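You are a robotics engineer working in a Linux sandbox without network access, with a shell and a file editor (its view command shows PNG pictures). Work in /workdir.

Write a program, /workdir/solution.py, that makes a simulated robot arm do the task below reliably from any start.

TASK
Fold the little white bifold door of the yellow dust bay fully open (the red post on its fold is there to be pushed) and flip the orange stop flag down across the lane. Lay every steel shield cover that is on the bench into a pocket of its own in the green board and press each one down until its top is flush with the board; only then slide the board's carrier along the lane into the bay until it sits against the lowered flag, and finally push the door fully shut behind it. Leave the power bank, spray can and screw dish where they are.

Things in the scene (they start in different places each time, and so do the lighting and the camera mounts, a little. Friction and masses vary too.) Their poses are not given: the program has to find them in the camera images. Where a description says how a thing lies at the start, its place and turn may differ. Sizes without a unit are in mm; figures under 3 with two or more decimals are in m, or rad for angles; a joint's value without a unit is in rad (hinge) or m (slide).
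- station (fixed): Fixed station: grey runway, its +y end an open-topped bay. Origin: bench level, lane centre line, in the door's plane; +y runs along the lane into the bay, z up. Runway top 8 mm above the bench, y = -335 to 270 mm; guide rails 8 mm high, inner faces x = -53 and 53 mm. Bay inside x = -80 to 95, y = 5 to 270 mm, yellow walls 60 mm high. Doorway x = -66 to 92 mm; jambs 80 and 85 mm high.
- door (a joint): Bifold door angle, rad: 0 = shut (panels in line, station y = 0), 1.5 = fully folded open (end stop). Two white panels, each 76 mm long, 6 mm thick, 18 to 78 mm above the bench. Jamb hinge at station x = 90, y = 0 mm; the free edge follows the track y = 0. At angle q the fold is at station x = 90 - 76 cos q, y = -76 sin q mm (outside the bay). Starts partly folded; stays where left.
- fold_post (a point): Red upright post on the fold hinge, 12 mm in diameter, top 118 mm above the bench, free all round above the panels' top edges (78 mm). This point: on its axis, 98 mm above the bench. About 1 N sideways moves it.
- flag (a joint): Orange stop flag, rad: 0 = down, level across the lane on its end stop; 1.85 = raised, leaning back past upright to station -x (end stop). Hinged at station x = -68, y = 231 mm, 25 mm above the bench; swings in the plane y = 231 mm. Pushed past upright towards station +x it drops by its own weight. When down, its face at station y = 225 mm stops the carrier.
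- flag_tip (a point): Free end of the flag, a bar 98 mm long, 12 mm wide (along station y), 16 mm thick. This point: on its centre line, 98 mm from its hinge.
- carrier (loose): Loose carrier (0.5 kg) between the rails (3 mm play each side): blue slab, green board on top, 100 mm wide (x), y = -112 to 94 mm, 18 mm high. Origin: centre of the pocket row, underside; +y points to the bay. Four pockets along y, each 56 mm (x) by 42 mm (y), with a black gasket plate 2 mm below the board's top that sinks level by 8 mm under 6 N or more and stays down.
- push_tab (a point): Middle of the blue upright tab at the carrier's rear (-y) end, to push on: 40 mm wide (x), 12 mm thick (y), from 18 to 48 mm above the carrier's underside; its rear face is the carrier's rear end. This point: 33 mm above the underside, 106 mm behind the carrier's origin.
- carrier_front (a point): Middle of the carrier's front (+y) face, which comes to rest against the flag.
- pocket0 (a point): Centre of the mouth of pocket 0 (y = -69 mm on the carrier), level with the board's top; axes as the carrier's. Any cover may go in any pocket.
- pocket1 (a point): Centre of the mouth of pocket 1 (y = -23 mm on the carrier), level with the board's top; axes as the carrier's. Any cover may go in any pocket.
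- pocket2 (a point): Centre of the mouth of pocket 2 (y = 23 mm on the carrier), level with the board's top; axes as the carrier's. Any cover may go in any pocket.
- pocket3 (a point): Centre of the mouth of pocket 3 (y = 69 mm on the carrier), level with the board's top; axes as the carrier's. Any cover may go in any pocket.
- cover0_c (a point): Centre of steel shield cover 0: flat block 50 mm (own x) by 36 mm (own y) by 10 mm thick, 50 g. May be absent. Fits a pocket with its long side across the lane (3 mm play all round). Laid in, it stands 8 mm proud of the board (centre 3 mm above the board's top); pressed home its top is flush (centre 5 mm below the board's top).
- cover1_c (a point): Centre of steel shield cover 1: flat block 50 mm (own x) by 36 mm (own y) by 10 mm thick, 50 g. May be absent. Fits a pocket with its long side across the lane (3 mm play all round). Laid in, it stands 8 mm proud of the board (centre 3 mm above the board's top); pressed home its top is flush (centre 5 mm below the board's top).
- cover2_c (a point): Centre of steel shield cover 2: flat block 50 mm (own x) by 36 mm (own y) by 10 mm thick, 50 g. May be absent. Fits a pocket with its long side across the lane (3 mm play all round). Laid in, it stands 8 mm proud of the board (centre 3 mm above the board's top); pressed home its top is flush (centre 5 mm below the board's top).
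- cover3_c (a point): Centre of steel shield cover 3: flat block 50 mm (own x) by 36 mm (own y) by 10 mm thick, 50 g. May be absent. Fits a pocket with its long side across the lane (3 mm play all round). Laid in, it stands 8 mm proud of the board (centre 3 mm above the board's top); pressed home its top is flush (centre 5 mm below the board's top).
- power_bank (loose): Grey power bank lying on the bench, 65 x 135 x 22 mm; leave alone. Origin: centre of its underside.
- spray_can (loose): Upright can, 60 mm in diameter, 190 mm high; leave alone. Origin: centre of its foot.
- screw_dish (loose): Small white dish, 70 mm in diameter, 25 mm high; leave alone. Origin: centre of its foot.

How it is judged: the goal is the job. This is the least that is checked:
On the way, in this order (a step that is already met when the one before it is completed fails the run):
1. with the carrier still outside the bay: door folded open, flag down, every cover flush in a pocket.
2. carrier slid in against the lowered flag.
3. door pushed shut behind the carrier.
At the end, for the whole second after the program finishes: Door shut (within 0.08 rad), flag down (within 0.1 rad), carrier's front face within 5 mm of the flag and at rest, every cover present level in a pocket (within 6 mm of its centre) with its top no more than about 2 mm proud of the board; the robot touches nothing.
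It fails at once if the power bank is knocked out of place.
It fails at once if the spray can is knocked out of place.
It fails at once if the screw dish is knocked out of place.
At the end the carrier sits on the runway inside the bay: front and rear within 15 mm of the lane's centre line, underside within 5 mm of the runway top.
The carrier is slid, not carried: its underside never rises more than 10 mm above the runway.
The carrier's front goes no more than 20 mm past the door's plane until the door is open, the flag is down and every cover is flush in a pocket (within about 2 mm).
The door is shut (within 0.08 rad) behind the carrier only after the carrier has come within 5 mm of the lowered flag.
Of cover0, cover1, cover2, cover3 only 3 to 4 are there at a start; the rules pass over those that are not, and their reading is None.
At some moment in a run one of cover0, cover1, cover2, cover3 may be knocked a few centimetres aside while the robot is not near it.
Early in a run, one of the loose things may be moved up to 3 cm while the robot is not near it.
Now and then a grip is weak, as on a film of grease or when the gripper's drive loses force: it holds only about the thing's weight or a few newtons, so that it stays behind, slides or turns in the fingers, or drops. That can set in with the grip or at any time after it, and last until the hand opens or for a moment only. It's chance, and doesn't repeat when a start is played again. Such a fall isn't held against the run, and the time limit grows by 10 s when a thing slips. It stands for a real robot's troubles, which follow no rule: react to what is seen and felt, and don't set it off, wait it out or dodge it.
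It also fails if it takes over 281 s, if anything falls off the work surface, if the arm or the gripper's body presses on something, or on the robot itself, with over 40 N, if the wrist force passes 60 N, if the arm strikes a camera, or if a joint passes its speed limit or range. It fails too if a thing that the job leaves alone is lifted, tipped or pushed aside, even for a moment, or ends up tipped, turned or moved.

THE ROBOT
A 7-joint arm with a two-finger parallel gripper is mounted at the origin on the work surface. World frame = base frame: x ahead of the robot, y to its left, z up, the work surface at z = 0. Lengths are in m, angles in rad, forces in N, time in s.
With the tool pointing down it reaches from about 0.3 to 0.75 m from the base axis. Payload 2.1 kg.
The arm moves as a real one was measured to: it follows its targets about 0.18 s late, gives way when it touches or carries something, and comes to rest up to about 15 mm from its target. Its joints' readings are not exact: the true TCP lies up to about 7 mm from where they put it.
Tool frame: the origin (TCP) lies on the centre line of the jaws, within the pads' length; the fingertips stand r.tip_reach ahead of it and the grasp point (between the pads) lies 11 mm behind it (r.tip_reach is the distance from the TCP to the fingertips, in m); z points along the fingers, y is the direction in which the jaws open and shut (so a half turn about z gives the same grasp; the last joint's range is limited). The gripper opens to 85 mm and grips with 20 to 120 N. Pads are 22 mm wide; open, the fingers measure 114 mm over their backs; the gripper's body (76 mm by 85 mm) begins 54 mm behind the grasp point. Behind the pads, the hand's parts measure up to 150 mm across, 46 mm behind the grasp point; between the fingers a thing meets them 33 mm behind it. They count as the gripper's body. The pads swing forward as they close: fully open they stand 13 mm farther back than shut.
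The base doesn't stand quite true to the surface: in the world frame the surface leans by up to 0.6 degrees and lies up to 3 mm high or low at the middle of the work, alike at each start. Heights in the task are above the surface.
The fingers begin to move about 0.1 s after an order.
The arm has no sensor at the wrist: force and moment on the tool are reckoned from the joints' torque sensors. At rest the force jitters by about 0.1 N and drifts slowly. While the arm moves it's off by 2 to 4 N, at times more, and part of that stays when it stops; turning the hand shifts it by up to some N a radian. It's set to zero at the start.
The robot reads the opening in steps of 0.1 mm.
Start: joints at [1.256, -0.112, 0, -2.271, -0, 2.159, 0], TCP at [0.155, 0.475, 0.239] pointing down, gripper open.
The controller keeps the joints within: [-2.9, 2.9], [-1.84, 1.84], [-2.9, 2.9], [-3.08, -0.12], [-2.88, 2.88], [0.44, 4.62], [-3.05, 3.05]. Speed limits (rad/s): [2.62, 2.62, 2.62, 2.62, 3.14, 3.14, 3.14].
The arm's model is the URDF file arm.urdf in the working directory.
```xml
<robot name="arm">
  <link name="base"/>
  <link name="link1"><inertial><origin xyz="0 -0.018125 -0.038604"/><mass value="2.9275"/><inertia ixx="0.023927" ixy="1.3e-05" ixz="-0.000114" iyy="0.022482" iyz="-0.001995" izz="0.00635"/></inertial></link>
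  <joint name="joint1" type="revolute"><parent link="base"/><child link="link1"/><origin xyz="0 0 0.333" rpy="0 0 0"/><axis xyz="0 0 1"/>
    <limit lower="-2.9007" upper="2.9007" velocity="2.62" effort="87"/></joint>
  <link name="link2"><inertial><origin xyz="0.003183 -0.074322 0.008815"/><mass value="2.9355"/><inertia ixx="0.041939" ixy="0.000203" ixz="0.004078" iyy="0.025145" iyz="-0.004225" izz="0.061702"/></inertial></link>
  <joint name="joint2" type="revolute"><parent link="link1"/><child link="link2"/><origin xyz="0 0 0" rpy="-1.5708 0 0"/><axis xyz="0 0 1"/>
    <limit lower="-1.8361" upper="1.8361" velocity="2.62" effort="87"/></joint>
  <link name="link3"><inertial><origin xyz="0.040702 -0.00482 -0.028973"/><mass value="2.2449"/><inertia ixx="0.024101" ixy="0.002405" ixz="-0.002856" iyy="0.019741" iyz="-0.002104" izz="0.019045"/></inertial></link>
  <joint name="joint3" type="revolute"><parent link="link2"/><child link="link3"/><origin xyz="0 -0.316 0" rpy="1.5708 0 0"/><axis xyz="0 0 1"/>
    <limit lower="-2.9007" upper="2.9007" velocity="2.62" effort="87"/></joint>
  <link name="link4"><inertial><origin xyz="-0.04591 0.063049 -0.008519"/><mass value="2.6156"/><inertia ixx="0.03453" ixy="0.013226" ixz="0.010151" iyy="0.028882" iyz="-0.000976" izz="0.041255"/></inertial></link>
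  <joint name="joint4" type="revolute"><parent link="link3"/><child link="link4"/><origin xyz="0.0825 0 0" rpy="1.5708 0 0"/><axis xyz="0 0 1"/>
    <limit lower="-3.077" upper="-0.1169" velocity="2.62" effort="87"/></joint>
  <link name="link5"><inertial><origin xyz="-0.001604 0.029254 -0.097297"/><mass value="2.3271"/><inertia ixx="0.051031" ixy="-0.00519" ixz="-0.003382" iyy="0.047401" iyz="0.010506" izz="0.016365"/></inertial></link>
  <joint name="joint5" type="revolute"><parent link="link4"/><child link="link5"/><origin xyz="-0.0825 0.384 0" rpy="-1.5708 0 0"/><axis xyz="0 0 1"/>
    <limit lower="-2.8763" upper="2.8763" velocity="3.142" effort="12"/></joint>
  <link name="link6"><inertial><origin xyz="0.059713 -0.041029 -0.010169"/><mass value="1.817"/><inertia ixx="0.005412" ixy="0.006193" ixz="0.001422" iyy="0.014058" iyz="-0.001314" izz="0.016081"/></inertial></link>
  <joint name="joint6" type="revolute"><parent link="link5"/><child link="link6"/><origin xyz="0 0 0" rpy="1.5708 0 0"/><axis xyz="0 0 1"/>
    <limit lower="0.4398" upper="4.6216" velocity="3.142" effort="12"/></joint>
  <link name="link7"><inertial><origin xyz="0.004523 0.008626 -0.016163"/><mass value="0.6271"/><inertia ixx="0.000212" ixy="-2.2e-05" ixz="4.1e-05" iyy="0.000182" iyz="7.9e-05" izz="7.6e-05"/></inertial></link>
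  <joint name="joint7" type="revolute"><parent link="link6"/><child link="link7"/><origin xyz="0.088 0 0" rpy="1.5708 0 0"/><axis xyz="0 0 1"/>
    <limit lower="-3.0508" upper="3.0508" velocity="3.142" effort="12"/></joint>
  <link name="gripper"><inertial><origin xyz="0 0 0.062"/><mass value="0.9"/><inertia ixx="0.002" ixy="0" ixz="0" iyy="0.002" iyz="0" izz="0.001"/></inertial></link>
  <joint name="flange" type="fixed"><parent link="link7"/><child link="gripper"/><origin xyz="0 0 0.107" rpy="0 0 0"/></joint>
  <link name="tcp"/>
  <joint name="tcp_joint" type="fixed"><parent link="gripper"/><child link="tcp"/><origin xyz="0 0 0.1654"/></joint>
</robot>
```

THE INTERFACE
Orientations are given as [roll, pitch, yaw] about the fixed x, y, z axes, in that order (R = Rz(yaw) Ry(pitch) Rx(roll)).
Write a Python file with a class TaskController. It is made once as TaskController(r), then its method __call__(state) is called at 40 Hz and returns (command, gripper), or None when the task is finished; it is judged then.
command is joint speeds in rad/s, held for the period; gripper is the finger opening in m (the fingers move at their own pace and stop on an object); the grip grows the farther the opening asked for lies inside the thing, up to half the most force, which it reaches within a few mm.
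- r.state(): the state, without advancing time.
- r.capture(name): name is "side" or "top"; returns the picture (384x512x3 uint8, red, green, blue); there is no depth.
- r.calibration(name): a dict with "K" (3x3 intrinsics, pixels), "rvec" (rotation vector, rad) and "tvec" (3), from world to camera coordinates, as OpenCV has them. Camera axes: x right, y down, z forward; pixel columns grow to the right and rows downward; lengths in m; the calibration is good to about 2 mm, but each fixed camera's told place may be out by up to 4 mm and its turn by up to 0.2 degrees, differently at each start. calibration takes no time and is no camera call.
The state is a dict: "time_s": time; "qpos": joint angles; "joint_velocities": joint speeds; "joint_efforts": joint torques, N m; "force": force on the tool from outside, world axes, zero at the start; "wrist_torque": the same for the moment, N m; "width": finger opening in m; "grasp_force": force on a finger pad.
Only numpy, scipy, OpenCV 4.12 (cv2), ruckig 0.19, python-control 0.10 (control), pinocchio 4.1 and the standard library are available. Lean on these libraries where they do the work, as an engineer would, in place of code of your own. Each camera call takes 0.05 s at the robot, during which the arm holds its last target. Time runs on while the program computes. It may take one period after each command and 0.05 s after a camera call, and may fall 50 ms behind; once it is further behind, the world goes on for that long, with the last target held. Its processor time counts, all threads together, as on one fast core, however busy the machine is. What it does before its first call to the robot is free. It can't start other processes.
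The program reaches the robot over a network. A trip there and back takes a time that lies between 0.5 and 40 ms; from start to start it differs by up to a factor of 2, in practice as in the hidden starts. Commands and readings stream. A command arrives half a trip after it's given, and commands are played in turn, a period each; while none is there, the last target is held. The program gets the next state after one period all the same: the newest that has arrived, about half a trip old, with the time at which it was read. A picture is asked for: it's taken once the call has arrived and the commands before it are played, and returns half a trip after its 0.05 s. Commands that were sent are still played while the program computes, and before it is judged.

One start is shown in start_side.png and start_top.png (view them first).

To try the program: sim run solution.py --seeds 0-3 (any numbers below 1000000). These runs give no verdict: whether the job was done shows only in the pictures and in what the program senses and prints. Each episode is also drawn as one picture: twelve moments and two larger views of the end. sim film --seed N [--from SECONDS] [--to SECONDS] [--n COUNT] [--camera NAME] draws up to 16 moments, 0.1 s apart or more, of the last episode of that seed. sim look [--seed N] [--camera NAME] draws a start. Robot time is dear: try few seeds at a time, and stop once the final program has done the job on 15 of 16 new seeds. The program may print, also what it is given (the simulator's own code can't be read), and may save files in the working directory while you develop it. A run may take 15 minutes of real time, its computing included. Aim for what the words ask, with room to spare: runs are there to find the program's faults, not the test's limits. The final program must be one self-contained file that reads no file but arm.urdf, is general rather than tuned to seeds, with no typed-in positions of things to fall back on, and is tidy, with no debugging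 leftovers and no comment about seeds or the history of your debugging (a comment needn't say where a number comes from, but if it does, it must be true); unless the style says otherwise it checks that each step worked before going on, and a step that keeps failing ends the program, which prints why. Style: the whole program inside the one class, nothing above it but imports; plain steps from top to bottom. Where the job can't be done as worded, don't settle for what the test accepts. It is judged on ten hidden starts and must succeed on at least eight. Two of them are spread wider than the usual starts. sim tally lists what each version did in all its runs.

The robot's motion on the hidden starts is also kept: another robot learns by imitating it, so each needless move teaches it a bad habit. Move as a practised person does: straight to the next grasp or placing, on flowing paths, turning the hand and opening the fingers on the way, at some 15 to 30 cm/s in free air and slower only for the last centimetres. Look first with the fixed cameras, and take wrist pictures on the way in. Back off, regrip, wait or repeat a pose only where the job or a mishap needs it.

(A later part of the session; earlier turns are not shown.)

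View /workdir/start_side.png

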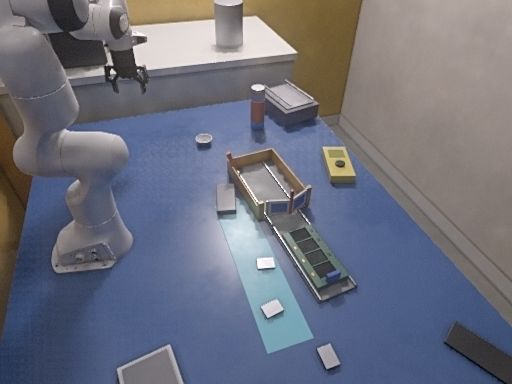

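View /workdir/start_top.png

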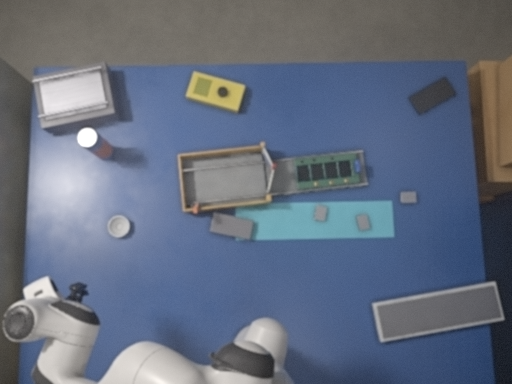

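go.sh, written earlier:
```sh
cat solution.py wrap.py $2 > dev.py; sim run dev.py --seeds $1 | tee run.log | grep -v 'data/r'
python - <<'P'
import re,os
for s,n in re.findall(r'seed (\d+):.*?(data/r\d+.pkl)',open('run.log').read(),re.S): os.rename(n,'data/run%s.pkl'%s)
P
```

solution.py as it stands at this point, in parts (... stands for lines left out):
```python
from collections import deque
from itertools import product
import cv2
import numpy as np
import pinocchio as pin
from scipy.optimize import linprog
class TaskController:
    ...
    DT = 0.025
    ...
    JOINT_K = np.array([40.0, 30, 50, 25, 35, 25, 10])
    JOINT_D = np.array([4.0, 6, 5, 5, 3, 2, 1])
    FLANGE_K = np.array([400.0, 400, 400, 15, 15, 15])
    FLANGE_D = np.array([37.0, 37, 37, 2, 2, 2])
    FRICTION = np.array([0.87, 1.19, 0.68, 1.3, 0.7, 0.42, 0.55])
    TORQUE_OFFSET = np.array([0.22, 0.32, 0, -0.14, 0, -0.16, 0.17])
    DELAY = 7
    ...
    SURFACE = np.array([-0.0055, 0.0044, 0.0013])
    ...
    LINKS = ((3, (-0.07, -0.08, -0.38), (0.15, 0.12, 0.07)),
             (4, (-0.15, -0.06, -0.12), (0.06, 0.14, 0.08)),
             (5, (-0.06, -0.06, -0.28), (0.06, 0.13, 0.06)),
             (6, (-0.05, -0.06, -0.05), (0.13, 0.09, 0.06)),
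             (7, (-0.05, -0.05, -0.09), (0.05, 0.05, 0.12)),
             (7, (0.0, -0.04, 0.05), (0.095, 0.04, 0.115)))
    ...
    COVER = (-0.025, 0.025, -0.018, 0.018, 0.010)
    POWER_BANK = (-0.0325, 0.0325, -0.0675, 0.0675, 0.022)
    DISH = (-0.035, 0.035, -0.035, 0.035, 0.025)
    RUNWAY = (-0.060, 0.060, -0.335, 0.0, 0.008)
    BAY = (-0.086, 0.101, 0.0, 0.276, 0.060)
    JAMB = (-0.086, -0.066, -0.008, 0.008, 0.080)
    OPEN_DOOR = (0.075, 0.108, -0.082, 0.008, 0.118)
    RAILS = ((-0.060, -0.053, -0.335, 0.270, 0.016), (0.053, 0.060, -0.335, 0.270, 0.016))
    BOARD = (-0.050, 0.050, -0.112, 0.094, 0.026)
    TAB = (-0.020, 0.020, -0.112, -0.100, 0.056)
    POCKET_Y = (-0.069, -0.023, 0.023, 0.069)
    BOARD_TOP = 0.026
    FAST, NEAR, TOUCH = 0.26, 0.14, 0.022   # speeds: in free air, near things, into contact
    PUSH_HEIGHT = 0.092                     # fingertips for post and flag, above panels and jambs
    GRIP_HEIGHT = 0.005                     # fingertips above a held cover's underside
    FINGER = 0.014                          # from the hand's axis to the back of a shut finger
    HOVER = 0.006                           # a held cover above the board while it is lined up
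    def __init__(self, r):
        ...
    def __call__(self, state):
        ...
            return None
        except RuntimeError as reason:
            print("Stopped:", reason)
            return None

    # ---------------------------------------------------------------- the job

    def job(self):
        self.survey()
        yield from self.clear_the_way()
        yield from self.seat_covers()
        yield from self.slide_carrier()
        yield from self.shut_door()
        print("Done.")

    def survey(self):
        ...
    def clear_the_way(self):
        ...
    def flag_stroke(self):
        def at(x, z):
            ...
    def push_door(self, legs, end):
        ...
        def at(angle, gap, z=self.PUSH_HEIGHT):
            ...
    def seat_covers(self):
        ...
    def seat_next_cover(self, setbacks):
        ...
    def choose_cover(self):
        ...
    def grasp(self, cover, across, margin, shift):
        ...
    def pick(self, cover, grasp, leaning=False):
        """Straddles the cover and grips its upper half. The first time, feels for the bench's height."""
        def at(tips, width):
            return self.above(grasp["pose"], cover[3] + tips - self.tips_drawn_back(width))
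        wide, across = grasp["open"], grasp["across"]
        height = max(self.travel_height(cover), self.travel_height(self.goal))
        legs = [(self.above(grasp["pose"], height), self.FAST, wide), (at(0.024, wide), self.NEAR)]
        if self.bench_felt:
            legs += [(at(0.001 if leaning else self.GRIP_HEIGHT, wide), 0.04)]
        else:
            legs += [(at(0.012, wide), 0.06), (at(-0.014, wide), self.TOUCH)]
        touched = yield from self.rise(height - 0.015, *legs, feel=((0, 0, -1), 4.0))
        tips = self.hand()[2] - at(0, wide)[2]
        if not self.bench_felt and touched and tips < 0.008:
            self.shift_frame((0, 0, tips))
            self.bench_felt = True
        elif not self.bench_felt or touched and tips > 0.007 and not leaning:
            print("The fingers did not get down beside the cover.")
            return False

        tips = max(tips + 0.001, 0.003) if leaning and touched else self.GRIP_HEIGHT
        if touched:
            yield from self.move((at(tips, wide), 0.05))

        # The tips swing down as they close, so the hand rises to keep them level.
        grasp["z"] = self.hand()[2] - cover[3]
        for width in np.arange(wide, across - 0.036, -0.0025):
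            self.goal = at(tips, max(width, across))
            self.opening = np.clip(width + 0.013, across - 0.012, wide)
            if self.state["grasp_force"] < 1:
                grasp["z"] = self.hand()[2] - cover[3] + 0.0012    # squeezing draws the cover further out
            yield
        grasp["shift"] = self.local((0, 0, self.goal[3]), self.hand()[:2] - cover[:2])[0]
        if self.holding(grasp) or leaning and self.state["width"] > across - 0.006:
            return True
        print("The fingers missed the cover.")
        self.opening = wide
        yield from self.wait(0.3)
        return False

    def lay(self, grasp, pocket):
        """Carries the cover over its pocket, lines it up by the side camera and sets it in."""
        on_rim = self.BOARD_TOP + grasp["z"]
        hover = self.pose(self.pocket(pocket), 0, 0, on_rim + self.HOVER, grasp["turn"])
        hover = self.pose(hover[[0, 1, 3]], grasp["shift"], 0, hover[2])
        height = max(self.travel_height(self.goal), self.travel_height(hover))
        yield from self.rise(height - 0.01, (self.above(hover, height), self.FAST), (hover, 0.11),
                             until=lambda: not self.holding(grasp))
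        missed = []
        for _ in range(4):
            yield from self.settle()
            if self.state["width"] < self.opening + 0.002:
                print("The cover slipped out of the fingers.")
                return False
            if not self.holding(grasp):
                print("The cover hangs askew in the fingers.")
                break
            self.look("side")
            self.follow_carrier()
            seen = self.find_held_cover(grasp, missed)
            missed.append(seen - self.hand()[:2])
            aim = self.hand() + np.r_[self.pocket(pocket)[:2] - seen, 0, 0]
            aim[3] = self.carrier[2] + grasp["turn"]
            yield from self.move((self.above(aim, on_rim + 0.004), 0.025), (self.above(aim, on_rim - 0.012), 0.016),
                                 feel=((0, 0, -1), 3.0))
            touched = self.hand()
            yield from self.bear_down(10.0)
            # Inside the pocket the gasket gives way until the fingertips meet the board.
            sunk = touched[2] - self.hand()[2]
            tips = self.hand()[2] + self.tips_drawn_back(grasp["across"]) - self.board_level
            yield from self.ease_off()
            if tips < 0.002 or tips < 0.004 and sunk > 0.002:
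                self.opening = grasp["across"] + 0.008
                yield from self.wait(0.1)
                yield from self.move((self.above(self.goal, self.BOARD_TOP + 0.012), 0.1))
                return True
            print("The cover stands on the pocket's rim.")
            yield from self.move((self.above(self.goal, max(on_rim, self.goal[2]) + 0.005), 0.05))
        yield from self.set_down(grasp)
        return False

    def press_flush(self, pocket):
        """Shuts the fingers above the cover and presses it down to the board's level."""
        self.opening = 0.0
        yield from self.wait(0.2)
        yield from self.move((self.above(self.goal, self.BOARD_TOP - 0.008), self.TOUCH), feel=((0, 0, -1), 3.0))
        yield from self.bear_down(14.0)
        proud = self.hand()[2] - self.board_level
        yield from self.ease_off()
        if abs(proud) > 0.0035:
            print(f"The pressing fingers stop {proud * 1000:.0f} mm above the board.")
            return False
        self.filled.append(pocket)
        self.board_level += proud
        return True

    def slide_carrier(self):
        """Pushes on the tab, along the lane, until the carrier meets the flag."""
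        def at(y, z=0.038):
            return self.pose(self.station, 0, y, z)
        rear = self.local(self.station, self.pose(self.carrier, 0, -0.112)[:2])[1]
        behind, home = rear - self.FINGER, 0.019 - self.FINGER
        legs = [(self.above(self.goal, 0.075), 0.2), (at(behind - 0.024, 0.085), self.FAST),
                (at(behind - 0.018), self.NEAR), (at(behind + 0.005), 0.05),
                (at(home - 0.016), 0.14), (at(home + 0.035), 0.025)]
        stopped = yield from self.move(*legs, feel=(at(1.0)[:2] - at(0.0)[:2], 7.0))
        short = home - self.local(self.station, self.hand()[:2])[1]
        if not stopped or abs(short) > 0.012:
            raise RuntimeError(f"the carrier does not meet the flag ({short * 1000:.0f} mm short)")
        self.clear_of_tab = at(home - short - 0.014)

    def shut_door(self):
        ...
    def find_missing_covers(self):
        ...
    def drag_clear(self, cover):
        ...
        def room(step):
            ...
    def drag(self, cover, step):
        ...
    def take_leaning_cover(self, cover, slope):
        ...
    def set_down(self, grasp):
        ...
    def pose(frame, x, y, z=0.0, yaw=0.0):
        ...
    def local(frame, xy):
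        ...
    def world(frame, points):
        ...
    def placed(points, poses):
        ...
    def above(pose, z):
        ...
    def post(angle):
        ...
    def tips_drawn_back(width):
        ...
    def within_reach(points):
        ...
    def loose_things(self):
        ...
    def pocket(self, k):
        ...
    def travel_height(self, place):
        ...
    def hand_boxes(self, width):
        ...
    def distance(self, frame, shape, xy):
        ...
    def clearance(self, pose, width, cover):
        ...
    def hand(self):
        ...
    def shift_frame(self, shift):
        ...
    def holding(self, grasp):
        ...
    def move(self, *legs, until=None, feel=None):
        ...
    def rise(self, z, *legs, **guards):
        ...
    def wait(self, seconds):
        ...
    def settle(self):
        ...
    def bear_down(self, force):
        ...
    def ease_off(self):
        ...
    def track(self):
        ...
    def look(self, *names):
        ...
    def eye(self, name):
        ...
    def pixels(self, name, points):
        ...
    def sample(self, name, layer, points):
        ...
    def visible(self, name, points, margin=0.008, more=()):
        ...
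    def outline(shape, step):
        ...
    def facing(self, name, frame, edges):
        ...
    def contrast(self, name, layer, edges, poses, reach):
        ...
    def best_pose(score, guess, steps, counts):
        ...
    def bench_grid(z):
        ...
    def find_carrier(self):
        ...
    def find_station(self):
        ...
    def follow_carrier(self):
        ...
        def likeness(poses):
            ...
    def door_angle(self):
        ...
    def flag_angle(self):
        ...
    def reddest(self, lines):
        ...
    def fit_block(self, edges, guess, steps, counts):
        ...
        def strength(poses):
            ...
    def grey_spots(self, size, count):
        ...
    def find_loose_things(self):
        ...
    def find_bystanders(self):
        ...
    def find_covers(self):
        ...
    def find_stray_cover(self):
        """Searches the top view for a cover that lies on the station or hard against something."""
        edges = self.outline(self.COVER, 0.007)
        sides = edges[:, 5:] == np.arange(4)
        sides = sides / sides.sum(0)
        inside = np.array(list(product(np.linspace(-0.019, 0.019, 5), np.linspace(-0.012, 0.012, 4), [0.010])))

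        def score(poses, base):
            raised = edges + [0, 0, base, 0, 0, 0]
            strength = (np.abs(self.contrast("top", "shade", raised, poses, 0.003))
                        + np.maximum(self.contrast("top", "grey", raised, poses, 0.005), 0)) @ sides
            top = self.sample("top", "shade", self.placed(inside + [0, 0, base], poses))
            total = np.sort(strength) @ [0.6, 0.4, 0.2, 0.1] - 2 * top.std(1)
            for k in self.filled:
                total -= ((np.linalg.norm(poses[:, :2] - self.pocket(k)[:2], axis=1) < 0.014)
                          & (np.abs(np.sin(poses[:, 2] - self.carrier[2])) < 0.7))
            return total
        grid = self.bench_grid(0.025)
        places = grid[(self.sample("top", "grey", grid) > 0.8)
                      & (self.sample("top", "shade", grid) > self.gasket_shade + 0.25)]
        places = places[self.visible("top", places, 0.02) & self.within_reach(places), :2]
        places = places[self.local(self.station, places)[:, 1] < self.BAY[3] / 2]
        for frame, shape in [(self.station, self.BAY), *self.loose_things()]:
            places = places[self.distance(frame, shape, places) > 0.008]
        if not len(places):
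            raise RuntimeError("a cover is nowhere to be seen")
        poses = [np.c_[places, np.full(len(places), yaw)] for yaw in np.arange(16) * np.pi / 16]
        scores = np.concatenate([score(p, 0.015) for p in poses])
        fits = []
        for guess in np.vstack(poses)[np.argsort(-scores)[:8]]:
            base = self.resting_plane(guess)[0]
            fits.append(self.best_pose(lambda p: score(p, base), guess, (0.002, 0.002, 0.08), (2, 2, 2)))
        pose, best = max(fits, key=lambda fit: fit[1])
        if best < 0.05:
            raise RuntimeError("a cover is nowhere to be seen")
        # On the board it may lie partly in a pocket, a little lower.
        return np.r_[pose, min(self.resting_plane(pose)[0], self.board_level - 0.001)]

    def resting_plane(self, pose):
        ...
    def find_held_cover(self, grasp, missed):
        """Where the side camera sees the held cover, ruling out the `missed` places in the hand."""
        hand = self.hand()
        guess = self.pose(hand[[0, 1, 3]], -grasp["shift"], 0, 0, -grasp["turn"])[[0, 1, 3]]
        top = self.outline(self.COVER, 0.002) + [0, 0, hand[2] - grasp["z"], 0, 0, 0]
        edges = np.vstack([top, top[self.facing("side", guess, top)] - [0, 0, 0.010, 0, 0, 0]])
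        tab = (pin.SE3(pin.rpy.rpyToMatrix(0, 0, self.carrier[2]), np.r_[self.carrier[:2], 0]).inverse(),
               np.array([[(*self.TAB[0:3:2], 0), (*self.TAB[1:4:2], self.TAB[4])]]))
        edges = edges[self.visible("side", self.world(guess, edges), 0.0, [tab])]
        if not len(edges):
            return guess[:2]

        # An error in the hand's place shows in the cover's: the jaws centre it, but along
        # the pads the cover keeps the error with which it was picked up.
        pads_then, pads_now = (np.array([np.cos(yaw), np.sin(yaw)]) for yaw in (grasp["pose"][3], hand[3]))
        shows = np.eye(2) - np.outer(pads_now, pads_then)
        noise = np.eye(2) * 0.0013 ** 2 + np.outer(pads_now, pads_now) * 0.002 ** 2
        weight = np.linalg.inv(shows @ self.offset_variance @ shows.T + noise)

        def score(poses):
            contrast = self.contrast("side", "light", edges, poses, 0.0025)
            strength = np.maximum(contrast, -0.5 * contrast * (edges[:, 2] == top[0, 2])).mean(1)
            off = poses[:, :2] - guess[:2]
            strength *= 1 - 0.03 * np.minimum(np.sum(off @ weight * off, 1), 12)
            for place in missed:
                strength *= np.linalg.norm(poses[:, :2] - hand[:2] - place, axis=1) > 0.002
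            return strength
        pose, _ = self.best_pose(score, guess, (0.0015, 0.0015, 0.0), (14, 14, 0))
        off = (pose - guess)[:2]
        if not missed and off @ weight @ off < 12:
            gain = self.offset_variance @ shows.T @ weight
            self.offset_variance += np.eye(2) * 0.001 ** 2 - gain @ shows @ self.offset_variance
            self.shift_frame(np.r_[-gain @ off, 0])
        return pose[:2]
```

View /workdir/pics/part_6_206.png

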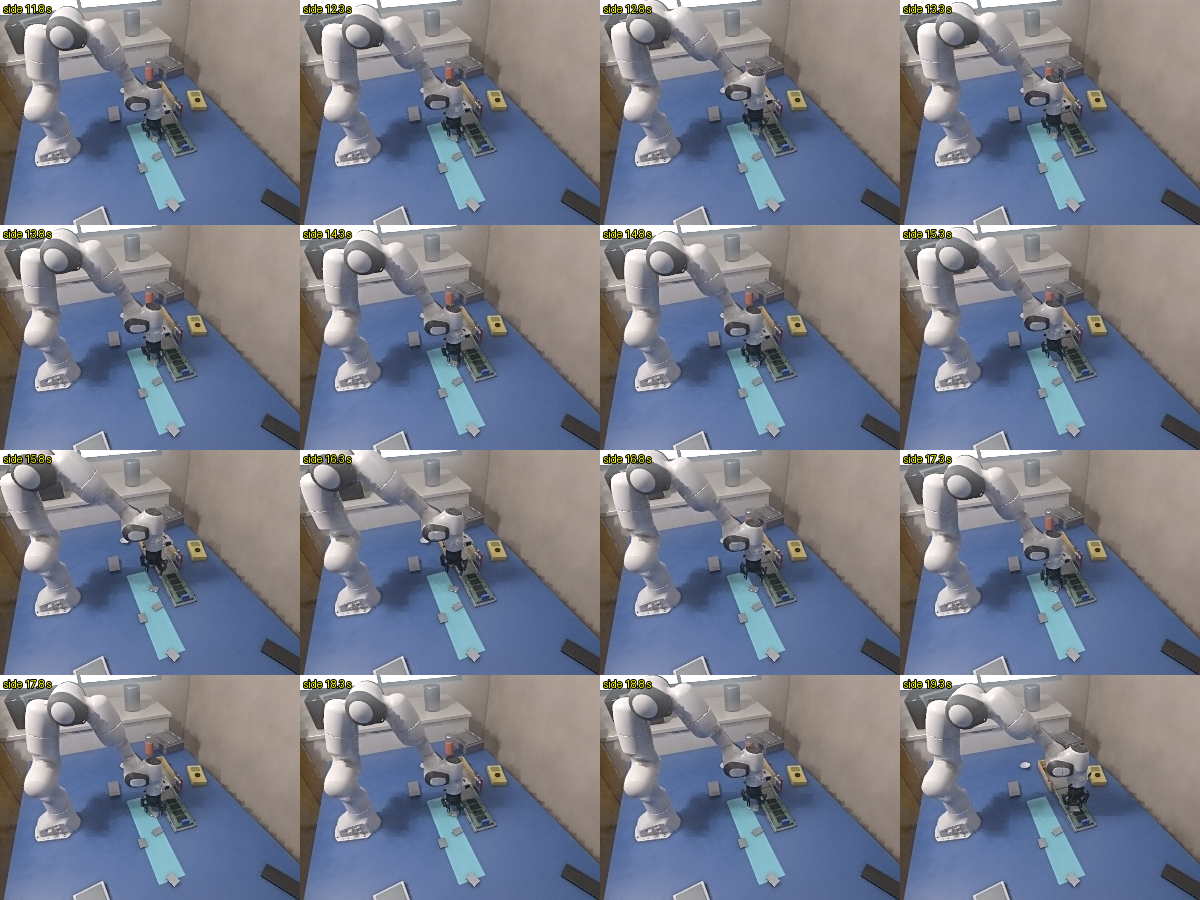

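```bash
cd /workdir && python3 - <<'EOF'
s=open('solution.py').read()
def rep(a,b):
    global s
    assert s.count(a)==1,(a,s.count(a))
    s=s.replace(a,b)
rep('''        yield from self.rise(height - 0.01, (self.above(hover, height), self.FAST), (hover, 0.11),
                             until=lambda: not self.holding(grasp))
''','''        shifted = yield from self.rise(height - 0.01, (self.above(hover, height), self.FAST), (hover, 0.11),
                                       until=lambda: not self.holding(grasp))
''')
rep('''            if not self.holding(grasp):
                print("The cover hangs''','''            if shifted or not self.holding(grasp):
                print("The cover hangs''')
open('solution.py','w').write(s)
EOF
sim run solution.py --seeds 300-303
```

```text
seed 300: ran (63.16 s, 1.47 s of it while the program computed)
  peaks (forces smoothed over 0.04 s; joint_speed as a share of its limit): {'wrist_N': 18.07, 'joint_speed': 0.48}
  printed:
    The cover stands on the pocket's rim.
    Done.
seed 301: ran (51.38 s, 1.49 s of it while the program computed)
  peaks (forces smoothed over 0.04 s; joint_speed as a share of its limit): {'wrist_N': 17.62, 'joint_speed': 0.59}
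  printed:
    Done.
seed 302: ran (78.36 s, 4.62 s of it while the program computed)
  peaks (forces smoothed over 0.04 s; joint_speed as a share of its limit): {'wrist_N': 19.99, 'joint_speed': 0.41}
  printed:
    The pressing fingers stop 5 mm above the board.
    The pressing fingers stop 6 mm above the board.
    The pressing fingers stop 6 mm above the board.
    A cover lies askew on the station.
    The fingers missed the cover.
    A cover lies askew on the station.
    The fingers missed the cover.
    A cover lies askew on the station.
    The fingers missed the cover.
    A cover lies askew on the station.
    The fingers missed the cover.
    Stopped: a cover keeps failing to go into its pocket
seed 303: ran (56.5 s, 1.29 s of it while the program computed)
  peaks (forces smoothed over 0.04 s; joint_speed as a share of its limit): {'wrist_N': 17.56, 'joint_speed': 0.46}
  printed:
    The cover stands on the pocket's rim.
    Done.
seed 300 drawn, picture: /workdir/pics/film_95_300.png
seed 301 drawn, picture: /workdir/pics/film_95_301.png
seed 302 drawn, picture: /workdir/pics/film_95_302.png
seed 303 drawn, picture: /workdir/pics/film_95_303.png
4 run
```

View /workdir/pics/film_95_302.png

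```bash
cd /workdir && cat acc.py show.py held.py; diff logged.py before_tidy.py
```

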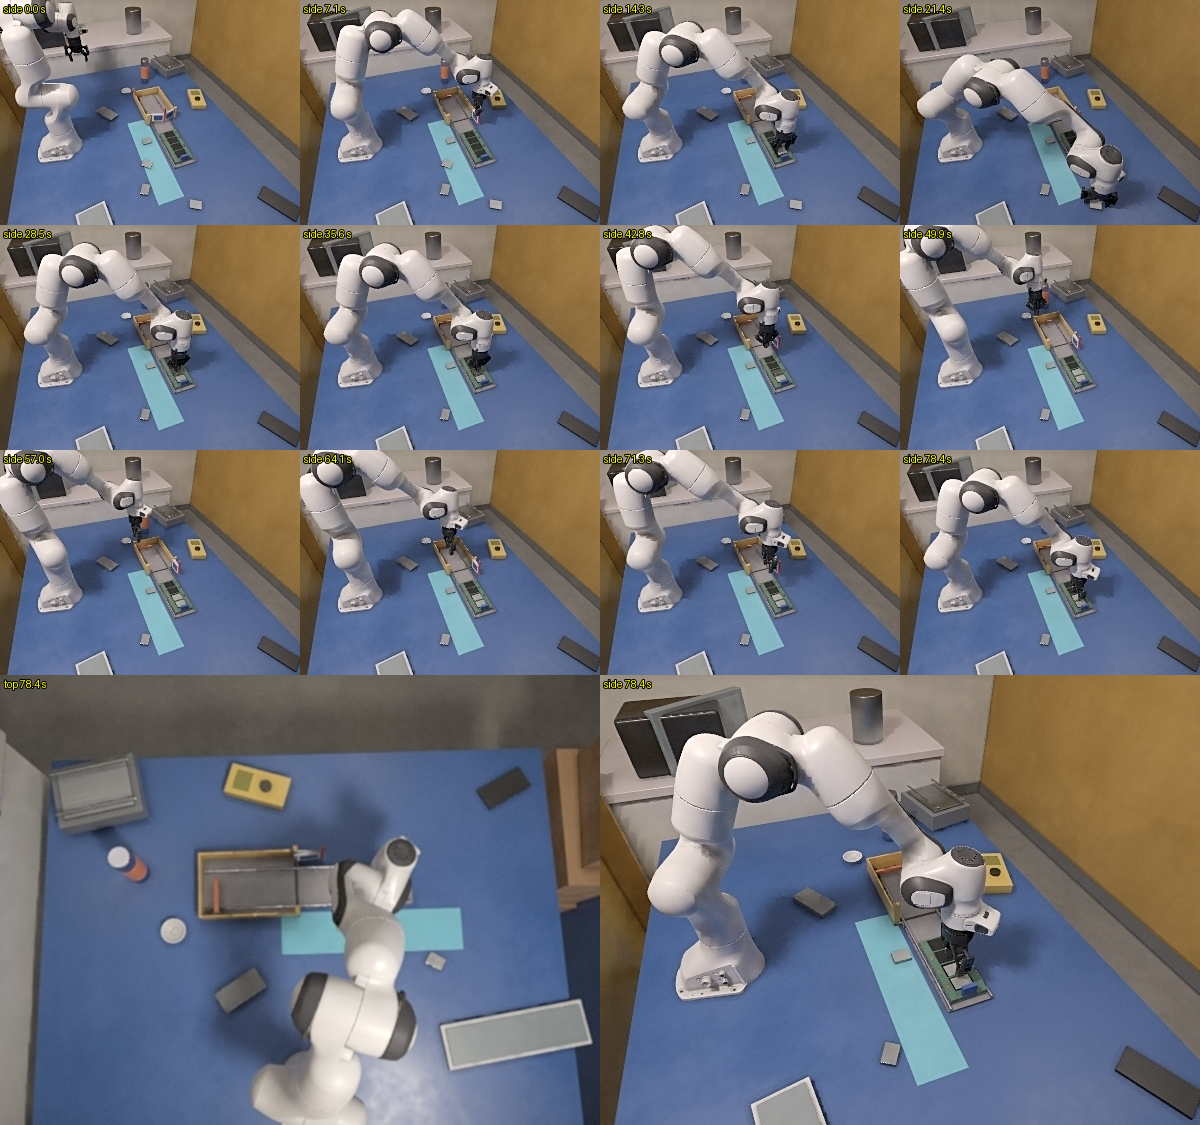

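```text
from held import *
for s in sys.argv[1:]:
    D=pickle.load(open(f'data/run{s}.pkl','rb'))
    if not D['H']:continue
    h=dict(D['H'][-1]);c,im=rebuild(D,h);o=[]
    for k in h['filled']:
        e=c.outline((-.025,.025,-.018,.018,.026),.002)
        if k==0:e=e[(e[:,5]==2)|(e[:,5]==3)|((e[:,5]==1)&(e[:,1]>.006))]
        p,sc=c.best_pose(lambda p:c.contrast('side','light',e,p,.0015).mean(1),c.pocket(k),(.001,.001,.02),(3,3,2));o.append('%d:%s'%(k,(c.local(c.pocket(k),p[:2])*1e3).round(1)))
    N=D['N'];g=lambda k:[n for n in N if n[1]==k]
    print(s,'T%.0f'%D['L'][-1]['time_s'],*o,'| lay',[(round(float(n[2][2])*1e3,1),round(float(n[3][2])*1e3,1)) for n in g('lay')],'press',[round(float(n[3])*1e3,1) for n in g('press')],
      '\n    grip',[round(float(n[2])*1e3,1) for n in g('grip')],[n[6]['across'] for n in g('touch')],'z0 %.1f'%(D['L'][-1]['off'][2]*1e3),'held',[tuple((n[2][:2]*1e3).round().astype(int).tolist()) for n in g('held')],'short',[round(float(n[3])*1e3,1) for n in g('slide')],'door',[(round(float(n[2]),2),round(float(n[3]),2)) for n in g('door')[1:]])
from util import *
import sys,matplotlib.pyplot as plt
np.set_printoptions(precision=1,suppress=True,linewidth=200)
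D=pickle.load(open(f'data/run{sys.argv[1]}.pkl','rb'))
def f(x):
    if isinstance(x,dict):return ' '.join(k+'='+f(v) for k,v in x.items() if k!='pose')
    if isinstance(x,np.ndarray):return str(x*1e3)
    return '%.4f'%x if isinstance(x,float|np.floating) else str(x)
for n in D['N']:
    if n[1]!='cover' or n[3]>.04:print('%.1f'%n[0],*map(f,n[1:]))
L=D['L'];g=lambda k:np.array([l[k] for l in L]);t=g('time_s')
fg,a=plt.subplots(6,1,figsize=(20,16),sharex=True)
G=g('goal');H=g('hand');Gd=np.r_[G[:1].repeat(7,0),G[:-7]]
a[0].plot(t,H[:,:3]);a[1].plot(t,(H-Gd)*1e3*[1,1,1,.1]);a[1].set_ylim(-10,10);a[1].plot(t,g('ic')*9.,'k')
a[2].plot(t,H[:,2]*1e3);a[2].plot(t,G[:,2]*1e3);a[2].plot(t,g('width')*1e3);a[2].set_ylim(-10,80)
a[3].plot(t,g('force'));a[3].plot(t,g('load'),'k');a[4].plot(t,g('cmd'));a[5].plot(t,g('trim'))
if len(sys.argv)>2:a[0].set_xlim(float(sys.argv[2]),float(sys.argv[3]))
for x in a:x.grid()
plt.tight_layout();plt.savefig('pics/a.png')
from off import *
def rebuild(D,h):
    n,im,st=D['pics'][h['pic']]
    c=TaskController(R({'st':st,'side':[im],'side_cal':D['cal']['side'],'top_cal':D['cal']['top']}))
    c.cameras=D['cams'];c.offset=h['offset'];c.station=D['station'];c.carrier=h['carrier'];c.filled=h['filled'];c.look('side');c.offset_variance=h.get('var',np.eye(2)*16e-6).copy();return c,im
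if __name__=='__main__':
  o=[]
  for s in sys.argv[1:]:
    D=pickle.load(open(f'data/run{s}.pkl','rb'))
    for h in D['H']:
        c,im=rebuild(D,h);N=[];c.note=lambda *a:N.append(a);p=c.find_held_cover(h['grasp'],[]);g,_,_,sc=c.held;G=g+np.array([(x,y,0) for x in np.arange(-.015,.015,.001) for y in np.arange(-.015,.015,.001)]);S=sc(G);far=np.linalg.norm(G[:,:2]-p,axis=1)>.0055;print(s,'%.1f'%h['t'],h['grasp']['across'],((p-h['seen'][:2])*1e3).round(1),'off',(N[0][1][:2]*1e3).round(1),'sc %.0f d2 %.1f alt %.2f'%(N[0][2],N[0][3],S[far].max()/N[0][2]))
        g,p,e,_=c.held;k=8;u0=np.int32(c.pixels('side',np.r_[g[:2],.04]))-20
        a=cv2.resize(im[u0[1]:u0[1]+40,u0[0]:u0[0]+40],None,fx=k,fy=k,interpolation=cv2.INTER_CUBIC);a=(255*(a/255)**.75).astype('u1');b=a.copy()
        for u in (c.pixels('side',c.world(p,e))-u0+.5)*k:cv2.circle(b,np.int32(u),1,(255,0,0),-1)
        for j in range(4):
            for u in (c.pixels('side',c.world(c.pocket(j),c.outline((-.028,.028,-.021,.021,.026),.008)))-u0+.5)*k:cv2.circle(b,np.int32(u),1,(255,255,0),-1)
        cv2.putText(a,'%s %.1f'%(s,h['t']),(3,15),0,.5,(255,255,0));o.append(np.hstack([a,b]))
  while len(o)%3:o.append(0*o[0])
  save('b',np.vstack([np.hstack(o[i:i+3]) for i in range(0,len(o),3)]))
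291d290
<         self.note("touch", touched, tips, self.offset[2], self.hand(), grasp)
312d310
<         self.note("grip", grasp["z"], self.hand()[2], self.state["width"], self.state["grasp_force"])
340d337
<             self.note("aim", pocket, aim - self.hand(), self.offset.copy())
345d341
<             self.note("lay", touched - self.above(aim, on_rim), self.hand() - self.above(aim, on_rim))
368d363
<         self.note("press", touched - self.BOARD_TOP, proud)
389d383
<         self.note("slide", stopped, short)
407,409d400
<     def note(self, *a):
<         pass
< 
755d745
<         self.note("carrier", len(marks), before, after, pose - self.carrier)
831d820
<             self.note("bank" if size > 0.08 else "dish", pose, score)
842d830
<                 self.note("cover", pose, score, 0)
887d874
<         self.note("onstation", pose, best, self.resting_plane(pose))
928,929d914
<         self.note("held", pose - guess, best, off @ weight @ off)
<         self.held = (guess, pose, edges, score)
```

```bash
cd /workdir && cat > mklog.py <<'EOF'
s=open('solution.py').read()
def after(a,b):
    global s
    if s.count(a)!=1: print('skip',a);return
    i=s.index(a);j=s.index('\n',i)+1;k=s.rfind('\n',0,i)+1;ind=len(s[k:j])-len(s[k:j].lstrip());s=s[:j]+' '*ind+b+'\n'+s[j:]
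after('tips = self.hand()[2] - at(0, wide)[2]','self.note("touch", touched, tips, self.offset[2], self.hand(), grasp)')
after('grasp["shift"] = self.local(','self.note("grip", grasp["z"], self.hand()[2], self.state["width"], self.state["grasp_force"])')
after('aim[3] = self.carrier[2]','self.note("aim", pocket, aim - self.hand(), self.offset.copy())')
after('- self.board_level\n            yield from self.ease_off()'[:0]+'tips = self.hand()[2] + self.tips_drawn_back','self.note("lay", touched - self.above(aim, on_rim), self.hand() - self.above(aim, on_rim), tips, sunk)')
after('proud = self.hand()[2]','self.note("press", self.hand(), proud)')
after('short = home -','self.note("slide", stopped, short)')
after('off = (pose - guess)[:2]','self.note("held", pose - guess, 0, off @ weight @ off); self.held = (guess, pose, edges, score)')
after('pose, best = max(fits','self.note("onstation", pose, best, self.local(self.carrier, pose[:2]), pose[2]-self.carrier[2])')
s=s.replace('    def job(self):','    def note(self, *a):\n        pass\n\n    def job(self):')
open('logged.py','w').write(s)
EOF
sed -i 's/^cat solution.py/python3 mklog.py; cat logged.py/' go.sh; head -12 off.py; echo 'TaskController.CAP=48' > cap48.py; bash go.sh 302 cap48.py; python3 show.py 302 22 36
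```

```text
from util import *
import sys,time,importlib
from solution import TaskController
np.set_printoptions(precision=3,suppress=True,linewidth=170)
class R:
    tip_reach=.008
    def __init__(s,d): s.d=d
    def state(s): return s.d['st']
    def capture(s,n): return s.d[n][0]
    def calibration(s,n): return s.d[n+'_cal']
def draw(c,name,im,things,k=3):
    im=cv2.resize(im,None,fx=k,fy=k,interpolation=cv2.INTER_CUBIC)
seed 302: ran (49.38 s, 0.84 s of it while the program computed)
  peaks (forces smoothed over 0.04 s; joint_speed as a share of its limit): {'wrist_N': 16.1, 'joint_speed': 0.41}
  printed:
    The cover stands on the pocket's rim.
    The cover stands on the pocket's rim.
    The cover stands on the pocket's rim.
    The cover stands on the pocket's rim.
    The cover stands on the pocket's rim.
    The cover stands on the pocket's rim.
seed 302 drawn, picture: /workdir/pics/film_96_302.png
1 run
0.1 door 0.3300 1.9000
8.1 door 1.4900 0.0000
11.1 touch True -0.0002 0.0000 [ 359.9 -256.1   -9.3  809.5] across=0.0500 open=0.0740 shift=0.0006 turn=1.5708 turning=1.7238 room=0.0120 z=0.0037
12.2 grip 0.0037 0.0039 0.0473 61.6468
14.2 held [1.7 0.6 0. ] 0 0.5039
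14.2 aim 0 [-1.3 -1.1  0.   0.7] [-1.3 -1.  -0.2]
15.6 lay [-0.3  0.2 -1.9 -0.4] [-0.2  0.1 -5.9 -0.4] 0.0009 0.0040
18.0 press [ 535.7 -264.2   26.  1579.4] 0.0000
20.9 touch False 0.0064 -0.0002 [ 485.9 -511.4   -2.7 1052.2] across=0.0500 open=0.0740 shift=-0.0002 turn=1.5708 turning=1.1100 room=0.0120 z=0.0030
21.5 grip 0.0030 0.0034 0.0477 62.3674
24.0 held [ 1.  -2.3  0. ] 0 0.9224
24.0 aim 1 [ -0.3   0.3   0.  -25.7] [-2.  -0.5 -0.2]
25.5 lay [ 1.1 -0.6 -1.2  0.3] [ 1.6 -0.7 -2.2 -0.3] 0.0039 0.0010
26.5 held [-1.6 -2.7  0. ] 0 2.2957
26.5 aim 1 [1.5 1.2 0.  0.7] [-2.  -0.5 -0.2]
27.8 lay [-0.5 -0.  -1.1  0.7] [ 0.6 -0.1 -2.4 -0.3] 0.0037 0.0012
28.8 held [ 2.2 -1.4  0. ] 0 1.5073
28.8 aim 1 [-4.4 -1.2  0.   0.4] [-2.  -0.5 -0.2]
30.2 lay [-0.3 -0.1 -1.1 -1.1] [ 0.4 -0.2 -2.1 -0.7] 0.0040 0.0011
31.2 held [-1.3 -0.5  0. ] 0 0.6058
31.2 aim 1 [ 3.2 -0.8  0.   0.6] [-2.  -0.5 -0.2]
32.6 lay [-0.6  0.2 -0.9  0.3] [ 0.5  0.1 -2.   0.7] 0.0041 0.0011
40.7 touch False 0.0065 -0.0002 [ 487.9 -512.7   -2.6 1034.9] across=0.0500 open=0.0740 shift=-0.0002 turn=1.5708 turning=0.5853 room=0.0120 z=0.0031
41.3 grip 0.0031 0.0034 0.0477 62.3021
43.8 held [-0.1 -2.1  0. ] 0 0.7101
43.8 aim 1 [0.6 2.5 0.  2.1] [-2.1  0.1 -0.2]
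45.1 lay [-0.1 -0.4 -1.1  0.3] [ 0.7 -0.3 -2.1 -0.5] 0.0040 0.0011
46.1 held [ 1.4 -2.7  0. ] 0 1.3916
46.1 aim 1 [-2.1  1.7  0.   0.8] [-2.1  0.1 -0.2]
47.5 lay [-0.3 -0.1 -1.2  0.1] [ 0.6 -0.1 -2.4 -0. ] 0.0037 0.0012
```

```bash
cd /workdir && sed -i 's/^from solution import/from logged import/' off.py && sed -i "s/S\[far\].max()\/N\[0\]\[2\]/S[far].max()\/S.max()/" held.py && python3 held.py 302
```

View /workdir/pics/b.png

View /workdir/pics/a.png

```text
302 14.2 0.05 [0. 0.] off [1.7 0.6] sc 0 d2 0.5 alt 0.70
302 24.0 0.05 [0. 0.] off [ 1.  -2.3] sc 0 d2 0.9 alt 0.51
302 26.5 0.05 [1.6 0.8] off [-0.  -1.9] sc 0 d2 0.6 alt 0.58
302 28.8 0.05 [-2.1 -0.7] off [ 0.1 -2.2] sc 0 d2 0.7 alt 0.54
302 31.2 0.05 [ 1.  -1.2] off [-0.3 -1.8] sc 0 d2 0.6 alt 0.54
302 43.8 0.05 [0. 0.] off [-0.1 -2.1] sc 0 d2 0.7 alt 0.54
302 46.1 0.05 [-1.2  1. ] off [ 0.2 -1.7] sc 0 d2 0.4 alt 0.56
```

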